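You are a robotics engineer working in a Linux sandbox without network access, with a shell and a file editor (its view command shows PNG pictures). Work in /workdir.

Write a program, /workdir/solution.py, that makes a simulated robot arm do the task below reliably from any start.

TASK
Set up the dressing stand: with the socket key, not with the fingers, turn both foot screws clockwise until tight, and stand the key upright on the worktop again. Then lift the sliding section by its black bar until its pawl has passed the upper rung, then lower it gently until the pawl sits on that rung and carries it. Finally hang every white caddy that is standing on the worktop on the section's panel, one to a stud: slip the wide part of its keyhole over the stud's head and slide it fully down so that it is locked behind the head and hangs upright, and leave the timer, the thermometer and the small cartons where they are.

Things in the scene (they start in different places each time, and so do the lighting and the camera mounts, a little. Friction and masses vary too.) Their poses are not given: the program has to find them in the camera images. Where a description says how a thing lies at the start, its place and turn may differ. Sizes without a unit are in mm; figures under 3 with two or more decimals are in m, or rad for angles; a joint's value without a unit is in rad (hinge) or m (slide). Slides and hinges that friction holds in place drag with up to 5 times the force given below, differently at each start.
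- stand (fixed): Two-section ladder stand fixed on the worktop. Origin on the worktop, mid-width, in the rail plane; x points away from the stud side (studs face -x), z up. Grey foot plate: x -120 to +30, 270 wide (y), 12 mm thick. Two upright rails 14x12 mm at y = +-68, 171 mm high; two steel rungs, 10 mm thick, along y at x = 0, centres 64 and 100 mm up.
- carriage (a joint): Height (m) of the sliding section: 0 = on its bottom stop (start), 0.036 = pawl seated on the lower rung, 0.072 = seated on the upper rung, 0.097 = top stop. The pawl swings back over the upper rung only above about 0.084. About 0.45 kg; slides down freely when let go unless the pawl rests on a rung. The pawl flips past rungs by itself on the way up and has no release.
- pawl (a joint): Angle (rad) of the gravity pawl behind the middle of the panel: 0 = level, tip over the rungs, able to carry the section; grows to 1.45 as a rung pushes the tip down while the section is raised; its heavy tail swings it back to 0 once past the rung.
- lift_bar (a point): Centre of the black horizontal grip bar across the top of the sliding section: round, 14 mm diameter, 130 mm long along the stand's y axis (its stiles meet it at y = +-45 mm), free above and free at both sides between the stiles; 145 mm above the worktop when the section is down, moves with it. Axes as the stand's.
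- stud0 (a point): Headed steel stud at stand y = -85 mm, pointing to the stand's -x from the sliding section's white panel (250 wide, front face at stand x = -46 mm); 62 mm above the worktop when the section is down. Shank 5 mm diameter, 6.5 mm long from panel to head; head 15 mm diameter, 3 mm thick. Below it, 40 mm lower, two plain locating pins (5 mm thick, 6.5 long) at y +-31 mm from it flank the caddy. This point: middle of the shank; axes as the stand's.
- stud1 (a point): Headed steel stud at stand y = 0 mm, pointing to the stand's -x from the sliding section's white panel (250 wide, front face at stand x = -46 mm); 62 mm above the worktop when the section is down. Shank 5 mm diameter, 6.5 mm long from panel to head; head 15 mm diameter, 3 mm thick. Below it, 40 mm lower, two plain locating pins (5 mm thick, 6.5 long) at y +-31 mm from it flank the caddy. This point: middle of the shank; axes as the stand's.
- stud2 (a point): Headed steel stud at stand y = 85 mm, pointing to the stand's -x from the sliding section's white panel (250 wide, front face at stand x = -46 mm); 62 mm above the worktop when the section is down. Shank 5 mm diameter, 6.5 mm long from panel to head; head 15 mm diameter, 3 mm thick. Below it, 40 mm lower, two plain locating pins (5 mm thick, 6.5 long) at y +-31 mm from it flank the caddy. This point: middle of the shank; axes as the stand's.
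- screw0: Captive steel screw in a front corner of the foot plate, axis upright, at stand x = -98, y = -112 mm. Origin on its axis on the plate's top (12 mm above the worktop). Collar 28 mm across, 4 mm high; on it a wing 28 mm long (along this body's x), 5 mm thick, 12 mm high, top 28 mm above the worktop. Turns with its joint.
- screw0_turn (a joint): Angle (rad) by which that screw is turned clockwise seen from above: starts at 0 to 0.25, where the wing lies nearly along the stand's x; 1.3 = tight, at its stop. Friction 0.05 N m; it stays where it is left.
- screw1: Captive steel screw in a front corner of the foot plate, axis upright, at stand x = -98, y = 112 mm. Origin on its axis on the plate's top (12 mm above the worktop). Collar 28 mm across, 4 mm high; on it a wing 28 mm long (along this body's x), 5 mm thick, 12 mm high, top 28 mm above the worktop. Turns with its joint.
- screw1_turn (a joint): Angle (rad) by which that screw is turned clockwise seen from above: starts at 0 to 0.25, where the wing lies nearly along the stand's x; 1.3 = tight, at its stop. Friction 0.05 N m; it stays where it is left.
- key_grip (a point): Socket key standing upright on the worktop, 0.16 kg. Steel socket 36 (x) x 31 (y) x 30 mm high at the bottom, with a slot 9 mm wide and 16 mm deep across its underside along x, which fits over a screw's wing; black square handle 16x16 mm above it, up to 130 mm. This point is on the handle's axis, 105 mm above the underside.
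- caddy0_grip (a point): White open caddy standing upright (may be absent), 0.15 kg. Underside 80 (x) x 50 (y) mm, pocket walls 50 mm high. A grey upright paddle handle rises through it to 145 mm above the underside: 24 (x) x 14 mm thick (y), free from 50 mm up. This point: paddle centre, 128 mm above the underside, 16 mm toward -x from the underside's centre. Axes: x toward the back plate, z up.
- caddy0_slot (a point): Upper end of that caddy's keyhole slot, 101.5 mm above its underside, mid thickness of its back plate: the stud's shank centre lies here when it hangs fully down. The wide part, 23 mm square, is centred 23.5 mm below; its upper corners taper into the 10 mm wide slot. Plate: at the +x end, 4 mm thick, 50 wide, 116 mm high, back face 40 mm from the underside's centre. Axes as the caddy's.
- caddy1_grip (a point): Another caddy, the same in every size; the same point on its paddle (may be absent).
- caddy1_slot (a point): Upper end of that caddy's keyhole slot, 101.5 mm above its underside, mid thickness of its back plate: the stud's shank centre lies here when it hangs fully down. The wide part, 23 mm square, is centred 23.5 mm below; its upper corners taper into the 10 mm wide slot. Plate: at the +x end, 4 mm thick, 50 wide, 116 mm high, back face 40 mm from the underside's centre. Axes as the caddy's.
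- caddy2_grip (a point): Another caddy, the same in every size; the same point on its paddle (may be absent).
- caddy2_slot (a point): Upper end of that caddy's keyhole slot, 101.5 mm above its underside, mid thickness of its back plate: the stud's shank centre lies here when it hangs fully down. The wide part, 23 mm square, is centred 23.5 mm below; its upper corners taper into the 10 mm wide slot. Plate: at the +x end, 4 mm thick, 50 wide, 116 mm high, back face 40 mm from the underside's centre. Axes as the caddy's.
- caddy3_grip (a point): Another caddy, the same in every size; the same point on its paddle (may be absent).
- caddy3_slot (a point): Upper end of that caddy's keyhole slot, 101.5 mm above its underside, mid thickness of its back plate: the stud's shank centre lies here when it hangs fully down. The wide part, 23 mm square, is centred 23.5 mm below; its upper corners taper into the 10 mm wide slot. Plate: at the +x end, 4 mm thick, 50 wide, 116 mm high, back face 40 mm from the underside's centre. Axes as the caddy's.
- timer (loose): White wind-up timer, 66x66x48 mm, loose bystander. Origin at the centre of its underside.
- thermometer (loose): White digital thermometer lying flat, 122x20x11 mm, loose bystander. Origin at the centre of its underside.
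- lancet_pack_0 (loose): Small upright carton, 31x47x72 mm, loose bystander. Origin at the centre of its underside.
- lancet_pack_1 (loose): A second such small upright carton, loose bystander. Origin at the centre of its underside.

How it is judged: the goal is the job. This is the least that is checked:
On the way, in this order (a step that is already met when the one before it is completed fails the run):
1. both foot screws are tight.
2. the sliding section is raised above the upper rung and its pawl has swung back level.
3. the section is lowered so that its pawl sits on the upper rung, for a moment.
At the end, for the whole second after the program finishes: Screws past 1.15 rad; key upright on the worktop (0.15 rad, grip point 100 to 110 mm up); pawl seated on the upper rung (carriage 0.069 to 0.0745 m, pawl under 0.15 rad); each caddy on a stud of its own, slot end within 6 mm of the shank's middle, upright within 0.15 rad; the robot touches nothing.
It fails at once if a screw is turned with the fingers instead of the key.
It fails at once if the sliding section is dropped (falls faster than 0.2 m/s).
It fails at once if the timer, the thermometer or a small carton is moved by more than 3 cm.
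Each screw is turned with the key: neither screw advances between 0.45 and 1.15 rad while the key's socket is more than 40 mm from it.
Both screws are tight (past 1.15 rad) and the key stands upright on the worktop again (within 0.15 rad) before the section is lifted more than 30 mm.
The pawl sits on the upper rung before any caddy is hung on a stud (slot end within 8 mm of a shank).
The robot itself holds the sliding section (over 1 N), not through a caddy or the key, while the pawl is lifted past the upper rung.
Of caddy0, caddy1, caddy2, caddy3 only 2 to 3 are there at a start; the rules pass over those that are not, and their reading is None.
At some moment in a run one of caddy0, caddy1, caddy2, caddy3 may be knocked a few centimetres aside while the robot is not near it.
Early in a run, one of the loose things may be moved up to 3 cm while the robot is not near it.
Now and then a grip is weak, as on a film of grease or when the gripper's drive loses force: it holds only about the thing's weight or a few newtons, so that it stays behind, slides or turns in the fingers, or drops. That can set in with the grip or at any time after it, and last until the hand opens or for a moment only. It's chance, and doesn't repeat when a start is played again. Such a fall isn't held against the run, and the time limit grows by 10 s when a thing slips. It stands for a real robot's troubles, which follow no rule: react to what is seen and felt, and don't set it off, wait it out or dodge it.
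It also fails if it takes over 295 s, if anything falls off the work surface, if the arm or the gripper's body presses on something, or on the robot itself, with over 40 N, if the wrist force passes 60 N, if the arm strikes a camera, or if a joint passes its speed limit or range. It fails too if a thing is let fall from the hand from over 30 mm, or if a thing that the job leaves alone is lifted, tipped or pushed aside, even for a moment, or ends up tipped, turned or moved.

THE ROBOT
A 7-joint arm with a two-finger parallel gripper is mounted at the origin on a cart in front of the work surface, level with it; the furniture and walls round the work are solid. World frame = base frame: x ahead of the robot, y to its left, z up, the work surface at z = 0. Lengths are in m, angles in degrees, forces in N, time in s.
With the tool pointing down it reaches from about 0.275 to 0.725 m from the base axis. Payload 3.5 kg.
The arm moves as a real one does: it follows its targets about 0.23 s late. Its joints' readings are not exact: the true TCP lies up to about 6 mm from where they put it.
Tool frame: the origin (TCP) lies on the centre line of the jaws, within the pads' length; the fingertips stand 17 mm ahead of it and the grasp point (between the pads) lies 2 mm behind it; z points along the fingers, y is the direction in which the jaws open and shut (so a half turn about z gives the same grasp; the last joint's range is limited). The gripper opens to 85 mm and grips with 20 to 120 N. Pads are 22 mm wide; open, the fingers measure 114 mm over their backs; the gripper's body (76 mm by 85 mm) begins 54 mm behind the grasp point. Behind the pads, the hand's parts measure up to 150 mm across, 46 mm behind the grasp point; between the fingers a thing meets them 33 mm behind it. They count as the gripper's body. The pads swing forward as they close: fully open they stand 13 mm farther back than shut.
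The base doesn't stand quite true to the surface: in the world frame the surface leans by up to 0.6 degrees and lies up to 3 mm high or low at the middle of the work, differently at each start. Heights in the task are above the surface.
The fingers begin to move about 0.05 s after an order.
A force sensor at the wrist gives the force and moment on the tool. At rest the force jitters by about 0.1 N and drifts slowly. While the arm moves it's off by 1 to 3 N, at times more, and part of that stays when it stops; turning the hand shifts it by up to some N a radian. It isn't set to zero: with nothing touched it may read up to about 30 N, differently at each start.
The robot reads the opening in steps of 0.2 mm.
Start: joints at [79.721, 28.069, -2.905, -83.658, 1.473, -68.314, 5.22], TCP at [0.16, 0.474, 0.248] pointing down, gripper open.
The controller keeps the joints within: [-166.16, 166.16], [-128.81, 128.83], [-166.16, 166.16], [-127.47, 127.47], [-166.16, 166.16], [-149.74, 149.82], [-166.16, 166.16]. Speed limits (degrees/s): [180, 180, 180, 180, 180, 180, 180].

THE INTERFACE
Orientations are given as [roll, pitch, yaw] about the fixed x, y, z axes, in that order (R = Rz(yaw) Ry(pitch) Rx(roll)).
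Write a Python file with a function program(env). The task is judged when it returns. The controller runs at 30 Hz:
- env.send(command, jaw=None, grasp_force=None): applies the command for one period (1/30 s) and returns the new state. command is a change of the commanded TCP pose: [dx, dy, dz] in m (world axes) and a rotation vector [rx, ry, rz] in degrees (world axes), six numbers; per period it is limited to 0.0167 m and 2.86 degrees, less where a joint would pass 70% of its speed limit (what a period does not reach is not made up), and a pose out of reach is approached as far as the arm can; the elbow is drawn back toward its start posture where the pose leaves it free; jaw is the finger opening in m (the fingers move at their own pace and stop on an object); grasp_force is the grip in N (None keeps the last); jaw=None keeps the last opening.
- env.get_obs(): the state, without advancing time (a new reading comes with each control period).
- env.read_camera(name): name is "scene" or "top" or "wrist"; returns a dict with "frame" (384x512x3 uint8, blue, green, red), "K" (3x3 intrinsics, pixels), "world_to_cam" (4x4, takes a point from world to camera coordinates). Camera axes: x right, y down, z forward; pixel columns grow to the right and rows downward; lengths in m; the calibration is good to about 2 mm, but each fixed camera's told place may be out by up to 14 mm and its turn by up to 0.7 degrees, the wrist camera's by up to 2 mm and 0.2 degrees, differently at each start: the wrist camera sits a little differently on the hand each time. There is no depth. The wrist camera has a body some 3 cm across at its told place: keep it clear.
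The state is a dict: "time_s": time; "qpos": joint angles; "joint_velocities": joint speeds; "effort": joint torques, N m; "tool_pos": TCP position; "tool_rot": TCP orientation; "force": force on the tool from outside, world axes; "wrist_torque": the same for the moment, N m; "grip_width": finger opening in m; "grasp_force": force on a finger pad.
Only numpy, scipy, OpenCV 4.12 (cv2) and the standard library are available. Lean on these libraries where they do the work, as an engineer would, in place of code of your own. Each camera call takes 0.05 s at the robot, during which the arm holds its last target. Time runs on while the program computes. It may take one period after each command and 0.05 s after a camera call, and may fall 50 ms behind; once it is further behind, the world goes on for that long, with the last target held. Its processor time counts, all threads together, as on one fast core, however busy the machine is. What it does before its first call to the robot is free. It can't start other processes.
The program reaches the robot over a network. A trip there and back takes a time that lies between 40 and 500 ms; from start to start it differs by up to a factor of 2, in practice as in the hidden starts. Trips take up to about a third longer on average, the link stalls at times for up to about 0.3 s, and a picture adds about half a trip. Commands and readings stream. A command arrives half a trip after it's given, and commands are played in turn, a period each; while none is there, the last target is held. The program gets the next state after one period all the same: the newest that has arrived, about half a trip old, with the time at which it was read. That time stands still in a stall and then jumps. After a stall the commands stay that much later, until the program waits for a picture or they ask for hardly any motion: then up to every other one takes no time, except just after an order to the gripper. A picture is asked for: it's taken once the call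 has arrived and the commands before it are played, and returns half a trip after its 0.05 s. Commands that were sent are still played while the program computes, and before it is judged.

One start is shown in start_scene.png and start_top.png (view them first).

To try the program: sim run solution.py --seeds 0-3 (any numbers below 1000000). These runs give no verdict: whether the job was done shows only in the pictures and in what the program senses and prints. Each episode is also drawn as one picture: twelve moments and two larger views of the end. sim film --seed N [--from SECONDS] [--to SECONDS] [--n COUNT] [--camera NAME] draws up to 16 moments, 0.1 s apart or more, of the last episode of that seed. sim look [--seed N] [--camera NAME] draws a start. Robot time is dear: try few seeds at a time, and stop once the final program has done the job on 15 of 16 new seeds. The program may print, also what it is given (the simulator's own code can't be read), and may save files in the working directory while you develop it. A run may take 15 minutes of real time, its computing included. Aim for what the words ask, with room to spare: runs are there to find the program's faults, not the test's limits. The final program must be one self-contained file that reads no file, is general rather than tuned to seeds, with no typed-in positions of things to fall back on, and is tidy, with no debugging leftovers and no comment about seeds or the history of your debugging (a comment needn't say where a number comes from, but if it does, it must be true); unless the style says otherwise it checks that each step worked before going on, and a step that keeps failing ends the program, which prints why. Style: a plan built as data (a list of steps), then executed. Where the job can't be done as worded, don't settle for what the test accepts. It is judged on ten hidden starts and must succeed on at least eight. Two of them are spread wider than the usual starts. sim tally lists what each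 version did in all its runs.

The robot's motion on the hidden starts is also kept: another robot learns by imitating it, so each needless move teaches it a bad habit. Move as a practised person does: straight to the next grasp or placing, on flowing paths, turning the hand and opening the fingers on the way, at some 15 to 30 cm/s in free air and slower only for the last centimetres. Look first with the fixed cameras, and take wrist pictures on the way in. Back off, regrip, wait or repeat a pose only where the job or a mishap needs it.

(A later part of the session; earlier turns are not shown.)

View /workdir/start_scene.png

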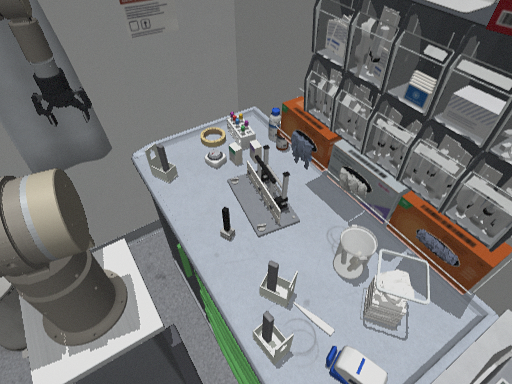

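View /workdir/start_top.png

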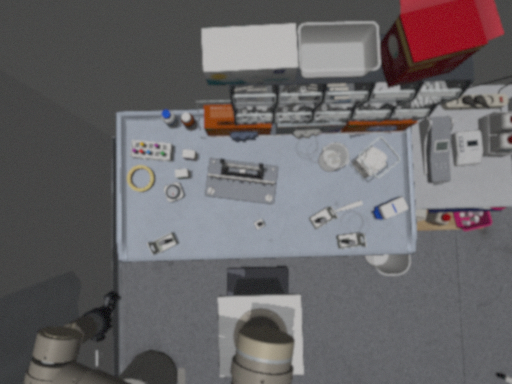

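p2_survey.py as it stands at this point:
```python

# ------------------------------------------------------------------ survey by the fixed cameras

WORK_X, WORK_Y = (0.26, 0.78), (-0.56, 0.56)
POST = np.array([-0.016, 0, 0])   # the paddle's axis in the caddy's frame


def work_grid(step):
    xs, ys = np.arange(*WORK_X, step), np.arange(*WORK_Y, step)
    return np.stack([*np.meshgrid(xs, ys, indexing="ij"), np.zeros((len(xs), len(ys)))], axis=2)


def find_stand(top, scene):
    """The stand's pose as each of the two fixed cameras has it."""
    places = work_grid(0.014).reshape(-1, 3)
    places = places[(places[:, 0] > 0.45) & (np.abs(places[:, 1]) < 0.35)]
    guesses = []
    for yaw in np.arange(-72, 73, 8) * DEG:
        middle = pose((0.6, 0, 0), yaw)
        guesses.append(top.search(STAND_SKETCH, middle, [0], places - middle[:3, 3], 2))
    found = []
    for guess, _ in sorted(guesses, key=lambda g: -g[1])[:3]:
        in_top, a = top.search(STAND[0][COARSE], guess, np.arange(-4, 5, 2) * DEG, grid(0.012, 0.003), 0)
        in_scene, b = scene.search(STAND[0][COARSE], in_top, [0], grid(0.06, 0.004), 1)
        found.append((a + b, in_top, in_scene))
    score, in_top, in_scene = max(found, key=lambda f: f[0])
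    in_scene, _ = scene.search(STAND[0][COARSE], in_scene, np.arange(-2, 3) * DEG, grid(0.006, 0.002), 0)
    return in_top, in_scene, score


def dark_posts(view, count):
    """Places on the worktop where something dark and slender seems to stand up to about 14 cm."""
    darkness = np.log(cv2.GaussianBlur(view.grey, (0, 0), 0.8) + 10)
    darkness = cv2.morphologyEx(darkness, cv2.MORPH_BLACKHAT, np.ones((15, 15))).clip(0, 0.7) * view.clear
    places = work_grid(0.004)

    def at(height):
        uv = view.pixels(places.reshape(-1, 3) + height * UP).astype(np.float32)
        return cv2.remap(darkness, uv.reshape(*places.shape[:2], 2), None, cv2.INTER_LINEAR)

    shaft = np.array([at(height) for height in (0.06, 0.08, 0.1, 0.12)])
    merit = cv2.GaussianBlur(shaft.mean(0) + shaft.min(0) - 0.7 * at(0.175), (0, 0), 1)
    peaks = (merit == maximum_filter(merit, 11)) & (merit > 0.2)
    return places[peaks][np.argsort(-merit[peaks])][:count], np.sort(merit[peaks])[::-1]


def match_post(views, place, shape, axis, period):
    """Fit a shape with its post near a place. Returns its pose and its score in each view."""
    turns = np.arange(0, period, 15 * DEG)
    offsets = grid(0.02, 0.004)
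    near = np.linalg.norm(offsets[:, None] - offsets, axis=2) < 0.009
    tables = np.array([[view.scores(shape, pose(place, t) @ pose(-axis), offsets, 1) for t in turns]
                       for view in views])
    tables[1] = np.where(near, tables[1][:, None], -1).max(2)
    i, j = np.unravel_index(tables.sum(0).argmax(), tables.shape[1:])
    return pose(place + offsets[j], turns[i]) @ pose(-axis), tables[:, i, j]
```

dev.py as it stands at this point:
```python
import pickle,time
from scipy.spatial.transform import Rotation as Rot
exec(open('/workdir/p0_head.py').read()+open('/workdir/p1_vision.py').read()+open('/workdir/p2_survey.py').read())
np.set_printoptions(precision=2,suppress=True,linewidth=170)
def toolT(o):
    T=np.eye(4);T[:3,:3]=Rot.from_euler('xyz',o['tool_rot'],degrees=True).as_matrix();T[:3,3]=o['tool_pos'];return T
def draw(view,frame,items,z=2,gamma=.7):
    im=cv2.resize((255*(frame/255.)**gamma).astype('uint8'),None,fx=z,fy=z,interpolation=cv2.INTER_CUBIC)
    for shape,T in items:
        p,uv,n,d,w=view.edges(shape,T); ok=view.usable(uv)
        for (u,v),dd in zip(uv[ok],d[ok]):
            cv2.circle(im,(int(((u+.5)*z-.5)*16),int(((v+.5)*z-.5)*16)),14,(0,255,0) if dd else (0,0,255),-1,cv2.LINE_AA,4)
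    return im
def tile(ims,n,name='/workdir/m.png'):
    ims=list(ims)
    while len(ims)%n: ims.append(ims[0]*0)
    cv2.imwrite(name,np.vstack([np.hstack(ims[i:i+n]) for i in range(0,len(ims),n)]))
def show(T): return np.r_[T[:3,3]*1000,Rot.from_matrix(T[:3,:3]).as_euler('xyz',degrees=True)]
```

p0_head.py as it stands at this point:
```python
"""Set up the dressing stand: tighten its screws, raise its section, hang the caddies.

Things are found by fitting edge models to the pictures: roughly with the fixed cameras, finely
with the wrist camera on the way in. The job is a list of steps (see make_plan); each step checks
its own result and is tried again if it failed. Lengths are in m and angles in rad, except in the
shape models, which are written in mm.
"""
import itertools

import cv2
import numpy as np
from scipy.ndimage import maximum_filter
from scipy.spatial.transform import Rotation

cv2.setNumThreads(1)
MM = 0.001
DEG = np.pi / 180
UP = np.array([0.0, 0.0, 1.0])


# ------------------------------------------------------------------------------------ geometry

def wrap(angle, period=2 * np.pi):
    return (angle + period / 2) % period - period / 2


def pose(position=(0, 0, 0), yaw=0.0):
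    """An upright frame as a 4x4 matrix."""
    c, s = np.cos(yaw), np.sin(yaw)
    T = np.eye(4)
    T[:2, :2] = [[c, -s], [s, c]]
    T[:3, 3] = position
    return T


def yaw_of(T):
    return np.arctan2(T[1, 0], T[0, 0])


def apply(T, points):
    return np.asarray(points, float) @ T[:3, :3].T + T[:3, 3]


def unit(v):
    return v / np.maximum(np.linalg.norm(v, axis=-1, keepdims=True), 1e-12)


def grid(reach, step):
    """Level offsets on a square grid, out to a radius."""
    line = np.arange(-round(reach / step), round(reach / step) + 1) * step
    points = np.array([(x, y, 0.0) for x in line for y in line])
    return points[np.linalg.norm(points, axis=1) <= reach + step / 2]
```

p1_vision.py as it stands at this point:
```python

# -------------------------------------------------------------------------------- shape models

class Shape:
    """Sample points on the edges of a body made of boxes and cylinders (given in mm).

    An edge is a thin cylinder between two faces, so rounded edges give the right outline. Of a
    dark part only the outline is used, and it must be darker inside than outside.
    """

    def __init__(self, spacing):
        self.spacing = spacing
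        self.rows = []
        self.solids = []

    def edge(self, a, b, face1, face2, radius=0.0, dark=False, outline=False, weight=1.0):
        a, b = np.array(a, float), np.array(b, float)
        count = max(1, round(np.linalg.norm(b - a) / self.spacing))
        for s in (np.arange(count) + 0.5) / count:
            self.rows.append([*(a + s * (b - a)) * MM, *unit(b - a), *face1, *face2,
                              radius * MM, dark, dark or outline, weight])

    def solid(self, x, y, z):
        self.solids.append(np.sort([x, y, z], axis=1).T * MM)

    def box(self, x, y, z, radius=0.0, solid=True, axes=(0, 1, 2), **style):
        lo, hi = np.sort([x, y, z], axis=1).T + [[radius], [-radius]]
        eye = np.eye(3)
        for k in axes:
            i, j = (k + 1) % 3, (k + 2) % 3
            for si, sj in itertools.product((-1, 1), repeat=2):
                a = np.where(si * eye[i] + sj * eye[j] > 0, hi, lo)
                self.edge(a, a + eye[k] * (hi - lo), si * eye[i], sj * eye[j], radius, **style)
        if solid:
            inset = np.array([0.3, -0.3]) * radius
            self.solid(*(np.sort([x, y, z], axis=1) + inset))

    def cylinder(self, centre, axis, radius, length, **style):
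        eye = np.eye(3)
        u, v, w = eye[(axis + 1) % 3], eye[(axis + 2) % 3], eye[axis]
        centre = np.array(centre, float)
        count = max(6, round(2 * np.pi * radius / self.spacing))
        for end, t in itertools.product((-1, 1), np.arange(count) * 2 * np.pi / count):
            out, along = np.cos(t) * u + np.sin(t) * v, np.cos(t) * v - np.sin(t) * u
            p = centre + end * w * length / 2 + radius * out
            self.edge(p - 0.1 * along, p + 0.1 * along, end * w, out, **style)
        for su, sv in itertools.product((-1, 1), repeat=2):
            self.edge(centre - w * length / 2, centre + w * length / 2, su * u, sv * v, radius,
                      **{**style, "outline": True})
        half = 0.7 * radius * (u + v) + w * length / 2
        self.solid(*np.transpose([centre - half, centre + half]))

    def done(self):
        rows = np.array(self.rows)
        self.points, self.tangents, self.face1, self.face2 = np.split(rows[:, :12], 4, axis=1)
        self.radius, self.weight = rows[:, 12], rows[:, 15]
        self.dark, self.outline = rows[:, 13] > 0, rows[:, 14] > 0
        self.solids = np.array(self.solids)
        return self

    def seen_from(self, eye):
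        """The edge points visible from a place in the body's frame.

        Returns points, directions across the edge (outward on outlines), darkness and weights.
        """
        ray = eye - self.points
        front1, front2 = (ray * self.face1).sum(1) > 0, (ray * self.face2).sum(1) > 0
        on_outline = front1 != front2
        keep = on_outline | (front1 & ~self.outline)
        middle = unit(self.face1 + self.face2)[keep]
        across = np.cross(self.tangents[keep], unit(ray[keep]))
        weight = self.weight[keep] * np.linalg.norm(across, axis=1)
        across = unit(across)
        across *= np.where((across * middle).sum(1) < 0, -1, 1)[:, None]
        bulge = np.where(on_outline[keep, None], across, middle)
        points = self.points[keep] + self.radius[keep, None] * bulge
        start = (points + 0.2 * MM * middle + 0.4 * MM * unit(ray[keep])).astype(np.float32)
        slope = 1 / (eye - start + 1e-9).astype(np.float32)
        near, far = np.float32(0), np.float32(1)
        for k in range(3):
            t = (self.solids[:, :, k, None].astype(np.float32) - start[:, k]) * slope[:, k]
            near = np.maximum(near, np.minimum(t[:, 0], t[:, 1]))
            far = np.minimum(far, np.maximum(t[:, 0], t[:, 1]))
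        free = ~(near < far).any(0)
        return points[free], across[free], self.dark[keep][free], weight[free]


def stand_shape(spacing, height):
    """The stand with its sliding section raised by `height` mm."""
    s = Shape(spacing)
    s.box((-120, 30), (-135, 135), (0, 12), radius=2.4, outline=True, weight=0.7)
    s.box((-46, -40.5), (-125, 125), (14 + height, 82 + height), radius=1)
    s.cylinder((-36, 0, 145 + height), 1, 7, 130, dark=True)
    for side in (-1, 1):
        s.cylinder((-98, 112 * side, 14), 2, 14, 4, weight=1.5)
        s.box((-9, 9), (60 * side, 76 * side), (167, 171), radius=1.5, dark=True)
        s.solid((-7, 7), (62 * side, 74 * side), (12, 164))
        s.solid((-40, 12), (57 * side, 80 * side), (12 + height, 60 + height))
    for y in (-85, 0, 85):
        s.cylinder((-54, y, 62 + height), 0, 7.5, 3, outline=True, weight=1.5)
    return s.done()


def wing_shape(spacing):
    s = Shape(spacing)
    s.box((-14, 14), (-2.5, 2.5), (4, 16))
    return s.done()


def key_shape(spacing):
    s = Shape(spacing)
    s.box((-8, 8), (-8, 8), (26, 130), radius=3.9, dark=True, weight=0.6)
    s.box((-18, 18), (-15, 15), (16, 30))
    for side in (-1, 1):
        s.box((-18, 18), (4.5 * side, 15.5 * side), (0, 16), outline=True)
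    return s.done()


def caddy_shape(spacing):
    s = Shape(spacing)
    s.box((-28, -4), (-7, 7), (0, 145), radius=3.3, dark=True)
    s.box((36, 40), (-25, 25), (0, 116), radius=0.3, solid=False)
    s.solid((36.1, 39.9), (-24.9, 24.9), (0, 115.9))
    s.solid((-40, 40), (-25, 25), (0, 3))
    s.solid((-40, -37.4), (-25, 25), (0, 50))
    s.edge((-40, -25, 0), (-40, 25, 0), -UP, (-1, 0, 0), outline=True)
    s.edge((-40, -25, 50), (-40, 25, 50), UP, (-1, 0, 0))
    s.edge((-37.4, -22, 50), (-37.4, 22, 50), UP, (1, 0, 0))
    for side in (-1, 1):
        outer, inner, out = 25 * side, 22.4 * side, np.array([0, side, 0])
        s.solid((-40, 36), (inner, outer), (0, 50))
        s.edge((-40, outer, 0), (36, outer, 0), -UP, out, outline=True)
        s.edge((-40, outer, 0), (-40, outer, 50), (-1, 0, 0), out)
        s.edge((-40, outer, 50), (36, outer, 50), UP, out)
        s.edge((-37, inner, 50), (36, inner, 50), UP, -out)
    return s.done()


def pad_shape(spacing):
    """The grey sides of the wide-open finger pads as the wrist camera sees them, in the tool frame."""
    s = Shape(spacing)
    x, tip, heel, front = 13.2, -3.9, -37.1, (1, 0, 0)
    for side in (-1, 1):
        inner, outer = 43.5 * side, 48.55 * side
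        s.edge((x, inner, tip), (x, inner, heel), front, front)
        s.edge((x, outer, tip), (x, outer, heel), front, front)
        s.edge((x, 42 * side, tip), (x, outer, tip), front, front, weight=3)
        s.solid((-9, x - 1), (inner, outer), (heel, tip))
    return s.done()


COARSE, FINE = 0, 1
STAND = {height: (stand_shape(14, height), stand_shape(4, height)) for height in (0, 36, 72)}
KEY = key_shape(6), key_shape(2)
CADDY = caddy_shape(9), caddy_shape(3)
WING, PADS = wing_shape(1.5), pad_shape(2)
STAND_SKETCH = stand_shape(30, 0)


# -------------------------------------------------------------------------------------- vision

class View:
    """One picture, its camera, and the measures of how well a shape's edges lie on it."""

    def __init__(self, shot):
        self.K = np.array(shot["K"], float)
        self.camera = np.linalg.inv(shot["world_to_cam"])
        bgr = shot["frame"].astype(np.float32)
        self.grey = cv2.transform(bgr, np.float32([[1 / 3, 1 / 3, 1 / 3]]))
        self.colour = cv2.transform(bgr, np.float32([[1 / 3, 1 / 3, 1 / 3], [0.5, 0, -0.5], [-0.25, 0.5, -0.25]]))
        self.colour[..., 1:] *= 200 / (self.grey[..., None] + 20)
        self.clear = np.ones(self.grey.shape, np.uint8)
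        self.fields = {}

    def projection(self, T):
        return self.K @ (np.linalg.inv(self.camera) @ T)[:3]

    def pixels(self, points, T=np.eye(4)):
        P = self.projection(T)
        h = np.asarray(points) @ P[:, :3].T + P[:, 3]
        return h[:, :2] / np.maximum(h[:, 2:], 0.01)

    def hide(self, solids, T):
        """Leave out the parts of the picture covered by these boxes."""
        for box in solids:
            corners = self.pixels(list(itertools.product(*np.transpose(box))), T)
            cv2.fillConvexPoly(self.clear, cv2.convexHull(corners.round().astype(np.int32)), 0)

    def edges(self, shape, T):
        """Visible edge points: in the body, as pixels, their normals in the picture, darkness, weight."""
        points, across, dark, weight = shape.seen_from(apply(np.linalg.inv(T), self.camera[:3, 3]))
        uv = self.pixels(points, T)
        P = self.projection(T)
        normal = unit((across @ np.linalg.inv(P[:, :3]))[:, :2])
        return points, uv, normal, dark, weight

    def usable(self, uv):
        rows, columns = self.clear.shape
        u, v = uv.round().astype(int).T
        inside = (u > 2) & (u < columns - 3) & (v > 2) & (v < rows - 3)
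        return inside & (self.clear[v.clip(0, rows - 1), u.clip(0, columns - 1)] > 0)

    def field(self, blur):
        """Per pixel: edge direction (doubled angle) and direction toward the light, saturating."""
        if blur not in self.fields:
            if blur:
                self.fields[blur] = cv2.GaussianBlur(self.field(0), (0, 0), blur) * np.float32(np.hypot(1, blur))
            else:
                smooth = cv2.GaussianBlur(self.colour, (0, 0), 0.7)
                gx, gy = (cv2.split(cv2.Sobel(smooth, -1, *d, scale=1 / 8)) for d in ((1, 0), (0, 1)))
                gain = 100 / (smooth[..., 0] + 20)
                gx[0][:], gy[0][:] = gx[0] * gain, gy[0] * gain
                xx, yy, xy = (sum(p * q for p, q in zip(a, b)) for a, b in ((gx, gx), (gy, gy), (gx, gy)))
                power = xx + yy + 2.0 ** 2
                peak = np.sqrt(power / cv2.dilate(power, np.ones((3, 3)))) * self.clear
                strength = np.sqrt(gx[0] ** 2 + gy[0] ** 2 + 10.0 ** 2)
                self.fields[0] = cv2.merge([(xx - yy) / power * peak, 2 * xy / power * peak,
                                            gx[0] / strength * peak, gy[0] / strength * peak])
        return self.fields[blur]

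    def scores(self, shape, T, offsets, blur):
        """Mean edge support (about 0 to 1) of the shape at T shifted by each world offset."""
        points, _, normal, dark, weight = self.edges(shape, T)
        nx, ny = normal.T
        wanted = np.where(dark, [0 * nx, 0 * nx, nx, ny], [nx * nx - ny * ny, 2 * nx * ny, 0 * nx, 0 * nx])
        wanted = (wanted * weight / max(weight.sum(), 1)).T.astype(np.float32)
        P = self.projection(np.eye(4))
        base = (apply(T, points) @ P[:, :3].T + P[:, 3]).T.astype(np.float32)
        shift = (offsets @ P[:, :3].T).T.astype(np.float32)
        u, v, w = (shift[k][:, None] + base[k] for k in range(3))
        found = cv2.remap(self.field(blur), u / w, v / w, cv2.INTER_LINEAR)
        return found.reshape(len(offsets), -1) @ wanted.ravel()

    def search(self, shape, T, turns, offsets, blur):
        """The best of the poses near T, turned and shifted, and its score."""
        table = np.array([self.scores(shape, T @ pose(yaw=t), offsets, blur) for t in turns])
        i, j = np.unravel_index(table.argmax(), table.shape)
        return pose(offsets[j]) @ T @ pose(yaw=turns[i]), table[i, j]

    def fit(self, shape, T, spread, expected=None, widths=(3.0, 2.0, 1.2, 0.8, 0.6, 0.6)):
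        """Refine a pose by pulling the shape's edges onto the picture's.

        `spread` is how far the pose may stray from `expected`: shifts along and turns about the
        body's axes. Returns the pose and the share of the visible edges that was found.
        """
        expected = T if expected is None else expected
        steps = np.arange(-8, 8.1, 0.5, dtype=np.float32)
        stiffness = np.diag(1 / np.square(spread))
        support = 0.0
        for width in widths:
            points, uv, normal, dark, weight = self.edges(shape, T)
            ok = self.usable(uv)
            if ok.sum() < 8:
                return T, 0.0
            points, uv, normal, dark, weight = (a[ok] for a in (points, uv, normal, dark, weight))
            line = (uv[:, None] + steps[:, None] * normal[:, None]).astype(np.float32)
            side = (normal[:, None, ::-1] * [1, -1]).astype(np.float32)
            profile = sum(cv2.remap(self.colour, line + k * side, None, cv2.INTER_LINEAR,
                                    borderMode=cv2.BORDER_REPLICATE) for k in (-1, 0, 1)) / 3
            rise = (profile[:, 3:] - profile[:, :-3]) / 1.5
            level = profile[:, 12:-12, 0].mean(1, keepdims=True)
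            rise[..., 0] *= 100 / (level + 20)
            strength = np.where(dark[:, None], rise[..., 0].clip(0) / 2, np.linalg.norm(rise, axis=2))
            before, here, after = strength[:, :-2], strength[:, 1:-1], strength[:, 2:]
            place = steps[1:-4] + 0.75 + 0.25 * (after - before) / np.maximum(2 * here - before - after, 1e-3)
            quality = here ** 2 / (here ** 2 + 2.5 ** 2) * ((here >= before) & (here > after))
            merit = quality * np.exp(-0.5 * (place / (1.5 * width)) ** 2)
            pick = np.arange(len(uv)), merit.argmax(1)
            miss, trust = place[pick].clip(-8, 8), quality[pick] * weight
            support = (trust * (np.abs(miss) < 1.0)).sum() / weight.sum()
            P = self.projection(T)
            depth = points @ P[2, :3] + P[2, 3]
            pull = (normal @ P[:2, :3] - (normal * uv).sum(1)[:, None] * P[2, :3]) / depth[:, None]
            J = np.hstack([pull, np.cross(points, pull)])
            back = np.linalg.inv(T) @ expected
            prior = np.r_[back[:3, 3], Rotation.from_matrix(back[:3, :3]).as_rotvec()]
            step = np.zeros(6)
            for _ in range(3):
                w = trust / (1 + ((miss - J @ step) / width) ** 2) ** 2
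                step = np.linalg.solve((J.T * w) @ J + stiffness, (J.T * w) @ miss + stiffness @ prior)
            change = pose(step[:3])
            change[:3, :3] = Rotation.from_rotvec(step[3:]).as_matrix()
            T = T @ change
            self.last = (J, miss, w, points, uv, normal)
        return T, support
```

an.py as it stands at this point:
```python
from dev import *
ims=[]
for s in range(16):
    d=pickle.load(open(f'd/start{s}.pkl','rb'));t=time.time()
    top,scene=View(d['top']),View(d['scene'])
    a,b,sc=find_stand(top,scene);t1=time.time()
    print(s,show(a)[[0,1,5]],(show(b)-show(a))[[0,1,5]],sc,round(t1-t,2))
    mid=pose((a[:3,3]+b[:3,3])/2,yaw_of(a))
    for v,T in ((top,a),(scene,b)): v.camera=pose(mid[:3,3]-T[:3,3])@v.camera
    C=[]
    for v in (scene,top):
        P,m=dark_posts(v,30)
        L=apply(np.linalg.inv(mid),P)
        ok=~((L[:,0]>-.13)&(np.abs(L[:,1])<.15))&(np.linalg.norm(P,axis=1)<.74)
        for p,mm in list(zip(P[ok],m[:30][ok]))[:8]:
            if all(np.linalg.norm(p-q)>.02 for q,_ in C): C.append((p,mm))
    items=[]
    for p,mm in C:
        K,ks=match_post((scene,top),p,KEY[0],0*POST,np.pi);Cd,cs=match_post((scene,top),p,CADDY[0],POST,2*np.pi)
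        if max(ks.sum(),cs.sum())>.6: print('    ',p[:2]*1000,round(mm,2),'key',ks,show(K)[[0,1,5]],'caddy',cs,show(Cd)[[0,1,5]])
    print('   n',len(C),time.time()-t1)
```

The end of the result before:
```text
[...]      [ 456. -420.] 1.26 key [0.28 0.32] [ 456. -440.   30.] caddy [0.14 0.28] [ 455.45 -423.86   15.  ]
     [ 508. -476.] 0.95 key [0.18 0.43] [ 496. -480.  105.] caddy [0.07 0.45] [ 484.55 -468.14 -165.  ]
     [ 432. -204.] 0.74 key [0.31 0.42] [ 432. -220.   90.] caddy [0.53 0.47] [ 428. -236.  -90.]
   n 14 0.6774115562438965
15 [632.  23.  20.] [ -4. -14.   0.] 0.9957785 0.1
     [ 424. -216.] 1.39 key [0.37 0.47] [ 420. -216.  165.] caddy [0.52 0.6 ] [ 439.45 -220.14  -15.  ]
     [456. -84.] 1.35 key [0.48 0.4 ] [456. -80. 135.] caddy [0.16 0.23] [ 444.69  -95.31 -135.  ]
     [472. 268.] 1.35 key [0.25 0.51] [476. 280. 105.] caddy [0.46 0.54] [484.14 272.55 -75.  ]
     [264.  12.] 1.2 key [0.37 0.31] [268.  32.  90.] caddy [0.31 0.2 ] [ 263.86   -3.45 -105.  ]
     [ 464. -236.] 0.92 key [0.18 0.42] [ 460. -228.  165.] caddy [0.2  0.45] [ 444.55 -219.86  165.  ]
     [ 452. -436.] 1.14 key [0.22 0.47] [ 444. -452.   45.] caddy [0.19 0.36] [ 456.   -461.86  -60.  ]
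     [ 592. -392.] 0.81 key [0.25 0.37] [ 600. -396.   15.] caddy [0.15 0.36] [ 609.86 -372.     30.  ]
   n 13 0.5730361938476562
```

```bash
cd /workdir; cat > p2_survey.py <<'E'

# ------------------------------------------------------------------ survey by the fixed cameras

WORK_X, WORK_Y = (0.28, 0.78), (-0.56, 0.56)   # the region that is searched
PADDLE = np.array([-0.016, 0, 0])              # the paddle's axis in the caddy's frame


def work_grid(step):
    xs, ys = np.arange(*WORK_X, step), np.arange(*WORK_Y, step)
    return np.stack([*np.meshgrid(xs, ys, indexing="ij"), np.zeros((len(xs), len(ys)))], axis=2)


def find_stand(top, scene):
    """The stand's pose as each of the two fixed cameras has it, and how well it matched."""
    places = work_grid(0.014).reshape(-1, 3)
    places = places[(places[:, 0] > 0.45) & (np.abs(places[:, 1]) < 0.35)]
    middle = places.mean(0)
    guesses = [top.search(STAND_SKETCH, pose(middle, yaw), [0], places - middle, 2)
               for yaw in np.arange(-72, 73, 8) * DEG]
    shape, found = STAND[0][COARSE], []
    for guess, _ in sorted(guesses, key=lambda g: -g[1])[:3]:
        in_top, a = top.search(shape, guess, np.arange(-4, 5, 2) * DEG, grid(0.012, 0.003), 0)
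        in_scene, b = scene.search(shape, in_top, [0], grid(0.06, 0.004), 1)
        found.append((a + b, in_top, in_scene))
    score, in_top, in_scene = max(found, key=lambda f: f[0])
    in_scene, _ = scene.search(shape, in_scene, np.arange(-2, 3) * DEG, grid(0.006, 0.002), 0)
    return in_top, in_scene, score / 2


def dark_posts(view, stand, count):
    """Places clear of the stand where something dark and slender seems to rise some 14 cm."""
    darkness = np.log(cv2.GaussianBlur(view.grey, (0, 0), 0.8) + 10)
    darkness = cv2.morphologyEx(darkness, cv2.MORPH_BLACKHAT, np.ones((15, 15))).clip(0, 0.9)
    places = work_grid(0.004)

    def at(height):
        uv = view.pixels(places.reshape(-1, 3) + height * UP).astype(np.float32)
        return cv2.remap(darkness, uv.reshape(*places.shape[:2], 2), None, cv2.INTER_LINEAR)

    shaft = np.array([at(height) for height in (0.06, 0.08, 0.1, 0.12)])
    merit = cv2.GaussianBlur(shaft.mean(0) + shaft.min(0) - 0.7 * at(0.175), (0, 0), 1)
    local = apply(np.linalg.inv(stand), places)
    beside = (local[..., 0] < -0.13) | (np.abs(local[..., 1]) > 0.145)
    peaks = (merit == maximum_filter(merit, 11)) & (merit > 0.2) & beside
    peaks &= np.linalg.norm(places, axis=2) < REACH + 0.02
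    return list(places[peaks][np.argsort(-merit[peaks])][:count])


def match_post(views, place, shape, axis, turns, step):
    """Fit a shape whose post stands near a place, in both fixed views. Returns pose and score."""
    offsets = grid(5 * step, step)
    near = np.linalg.norm(offsets[:, None] - offsets, axis=2) < 2.3 * step
    poses = [pose(place, turn) @ pose(-axis) for turn in turns]
    scene, top = (np.array([view.scores(shape, T, offsets, 1) for T in poses]) for view in views)
    total = scene + np.where(near, top[:, None], -1).max(2)   # the cameras may disagree a little
    i, j = np.unravel_index(total.argmax(), total.shape)
    T = pose(offsets[j]) @ poses[i]
    in_picture = sum(view.usable(view.edges(shape, T)[1]).mean() for view in views)
    return T, total[i, j] / max(in_picture, 1.2)


def find_things(views, stand):
    """The standing caddies, and the likeliest places of the key, best first."""
    scene = views[0]
    places, caddies, others = [], [], []
    for place in dark_posts(scene, stand, 10) + dark_posts(views[1], stand, 10):
        if all(distance(place, other) > 0.016 for other in places):
            places.append(place)
    matches = [match_post(views, p, CADDY[COARSE], PADDLE, np.arange(0, 360, 20) * DEG, 0.004) for p in places]
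    for place, (T, score) in sorted(zip(places, matches), key=lambda m: -m[1][1]):
        if score > 0.25:
            T, score = match_post(views, apply(T, PADDLE), CADDY[COARSE], PADDLE,
                                  yaw_of(T) + np.arange(-12, 13, 6) * DEG, 0.002)
        DBG.append((T, score))
        if score > 0.36 and all(distance(T[:3, 3], other[:3, 3]) > 0.05 for other in caddies):
            caddies.append(T)
        else:
            others.append(place)
    worktop = np.median(scene.brightness(work_grid(0.03).reshape(-1, 3)))
    keys = []
    for place in others:
        shaft = scene.brightness(place + np.outer([0.06, 0.08, 0.1], UP))
        if np.median(shaft) < 0.5 * worktop and all(gap(place, (T, 0.04, 0.025)) > 0.01 for T in caddies):
            T, score = match_post(views, place, KEY[COARSE], np.zeros(3), np.arange(0, 180, 15) * DEG, 0.003)
            shaft = scene.brightness(apply(T, np.outer([0.045, 0.06, 0.075, 0.09, 0.105, 0.12], UP)))
            keys.append((score - shaft.mean() / worktop, T))
    return caddies[:3], sorted(keys, key=lambda k: -k[0])

E
python3 - <<'E'
s=open('/workdir/p0_head.py').read()
s=s.replace("UP = np.array([0.0, 0.0, 1.0])\n","UP = np.array([0.0, 0.0, 1.0])\nREACH = 0.725\nDBG = []\n")
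s=s.replace("def grid(",'''def distance(a, b):
    """The level distance between two points."""
    return np.hypot(*(a[:2] - b[:2]))


def gap(points, rectangle):
    """Level distance of points from a rectangle given as (centre frame, half length, half width)."""
    T, *half = rectangle
    local = np.abs(apply(np.linalg.inv(T), points)[..., :2])
    return np.linalg.norm((local - half).clip(0), axis=-1)


def grid(''')
open('/workdir/p0_head.py','w').write(s)
s=open('/workdir/p1_vision.py').read()
s=s.replace("    def hide(self",'''    def brightness(self, points):
        uv = self.pixels(points).astype(np.float32)[None]
        return cv2.remap(self.grey, uv, None, cv2.INTER_LINEAR, borderValue=128)[0]

    def hide(self''')
open('/workdir/p1_vision.py','w').write(s)
E
cat > an.py <<'E'
from dev import *
ims=[]
for s in range(16):
    d=pickle.load(open(f'd/start{s}.pkl','rb'));t=time.time()
    top,scene=View(d['top']),View(d['scene'])
    a,b,sc=find_stand(top,scene);t1=time.time()
    mid=pose((a[:3,3]+b[:3,3])/2,yaw_of(a))
    for v,T in ((top,a),(scene,b)): v.camera=pose(mid[:3,3]-T[:3,3])@v.camera
    DBG.clear()
    C,K=find_things((scene,top),mid)
    print(s,round(time.time()-t,2),'caddy',[round(float(x[1]),2) for x in DBG if any(x[0] is c for c in C)],'other',[round(float(x[1]),2) for x in DBG if all(distance(x[0][:3,3],c[:3,3])>.05 for c in C)][:3],'key',[round(float(k[0]),2) for k in K],show(K[0][1])[[0,1,5]],[show(c)[[0,1,5]].round() for c in C])
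    ims.append(draw(scene,d['scene']['frame'],[(CADDY[0],c) for c in C]+[(KEY[0],K[0][1])])[200:,220:732])
tile(ims[:12],4)
E
python3 an.py
```

View /workdir/m.png

```text
0 0.75 caddy [0.49, 0.48, 0.43] other [0.24, 0.22, 0.21] key [0.02, -0.63] [467.  94. 135.] [array([ 479., -340.,  -80.]), array([436., 272., 166.]), array([407., 410., -80.])]
1 0.77 caddy [0.5, 0.51] other [0.29, 0.29, 0.26] key [0.24] [495. -27.  90.] [array([342., 254., 120.]), array([ 460., -307.,  -26.])]
2 0.73 caddy [0.49, 0.43, 0.47] other [0.28, 0.27, 0.26] key [0.25, -0.68] [523.  78. 120.] [array([515., 313., 160.]), array([ 431.,  441., -146.]), array([ 389., -246.,   94.])]
3 0.58 caddy [0.59, 0.51] other [0.27, 0.28, 0.32] key [0.23] [474. -44. 150.] [array([ 357., -433.,  -66.]), array([ 435., -318., -134.])]
4 0.71 caddy [0.53, 0.54, 0.46] other [0.27, 0.28, 0.25] key [0.09, -0.45] [484. -45. 120.] [array([451., 343., -54.]), array([ 358., -239., -106.]), array([ 402.,  440., -172.])]
5 0.77 caddy [0.53, 0.47] other [0.3, 0.29, 0.29] key [0.28, -0.26, -0.55] [504.  27.  15.] [array([432., 312., 120.]), array([ 349., -378.,   80.])]
6 0.73 caddy [0.56, 0.54] other [0.24, 0.23, 0.22] key [0.12, 0.11] [496. -23. 135.] [array([ 492., -310.,  180.]), array([ 504.,  198., -140.])]
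7 0.68 caddy [0.57, 0.56] other [0.3, 0.28, 0.23] key [0.15, -0.22] [427. -66. 120.] [array([ 477., -261., -126.]), array([ 492.,  141., -106.])]
8 0.72 caddy [0.55, 0.53, 0.5] other [0.3, 0.3, 0.21] key [0.07, -0.44] [431. -10.  90.] [array([ 401., -361.,   66.]), array([489., 235.,  20.]), array([ 352.,  295., -168.])]
9 0.86 caddy [0.54, 0.52, 0.41] other [0.28, 0.24, 0.21] key [0.26, -0.16, -0.4, -0.63] [452.  15. 150.] [array([ 455., -267., -114.]), array([457., 290.,  86.]), array([494., 386., 166.])]
10 0.73 caddy [0.47, 0.56, 0.39] other [0.24, 0.22, 0.2] key [-0.02] [502.  69.  30.] [array([454., 317.,  26.]), array([ 405., -166.,   48.]), array([ 475., -491.,  -72.])]
11 0.63 caddy [0.49, 0.47, 0.49] other [0.27, 0.27, 0.27] key [0.14, -0.41] [ 397. -135.   15.] [array([351., 320., -46.]), array([ 442., -340.,  -14.]), array([ 499., -170.,   92.])]
12 0.81 caddy [0.58, 0.45, 0.54] other [0.29, 0.31, 0.3] key [0.1, -0.02, -0.24] [448. 124. 120.] [array([ 469., -179.,  -20.]), array([ 410.,  378., -148.]), array([377., 236.,  88.])]
13 0.71 caddy [0.58, 0.52, 0.52] other [0.26, 0.24, 0.24] key [0.22, -0.44] [503. -33.  45.] [array([ 382., -314.,    6.]), array([391., 266., -80.]), array([491., 139., -66.])]
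14 0.75 caddy [0.5, 0.5, 0.38] other [0.21, 0.2, 0.18] key [-0.09] [451. -42.  45.] [array([ 493., -159.,  -34.]), array([ 427., -236.,  -94.]), array([ 479., -467., -160.])]
15 0.76 caddy [0.58, 0.5] other [0.3, 0.23, 0.23] key [0.29, -0.27, -0.47, -0.67] [455. -79. 135.] [array([ 439., -219.,  -20.]), array([480., 269., -74.])]
```

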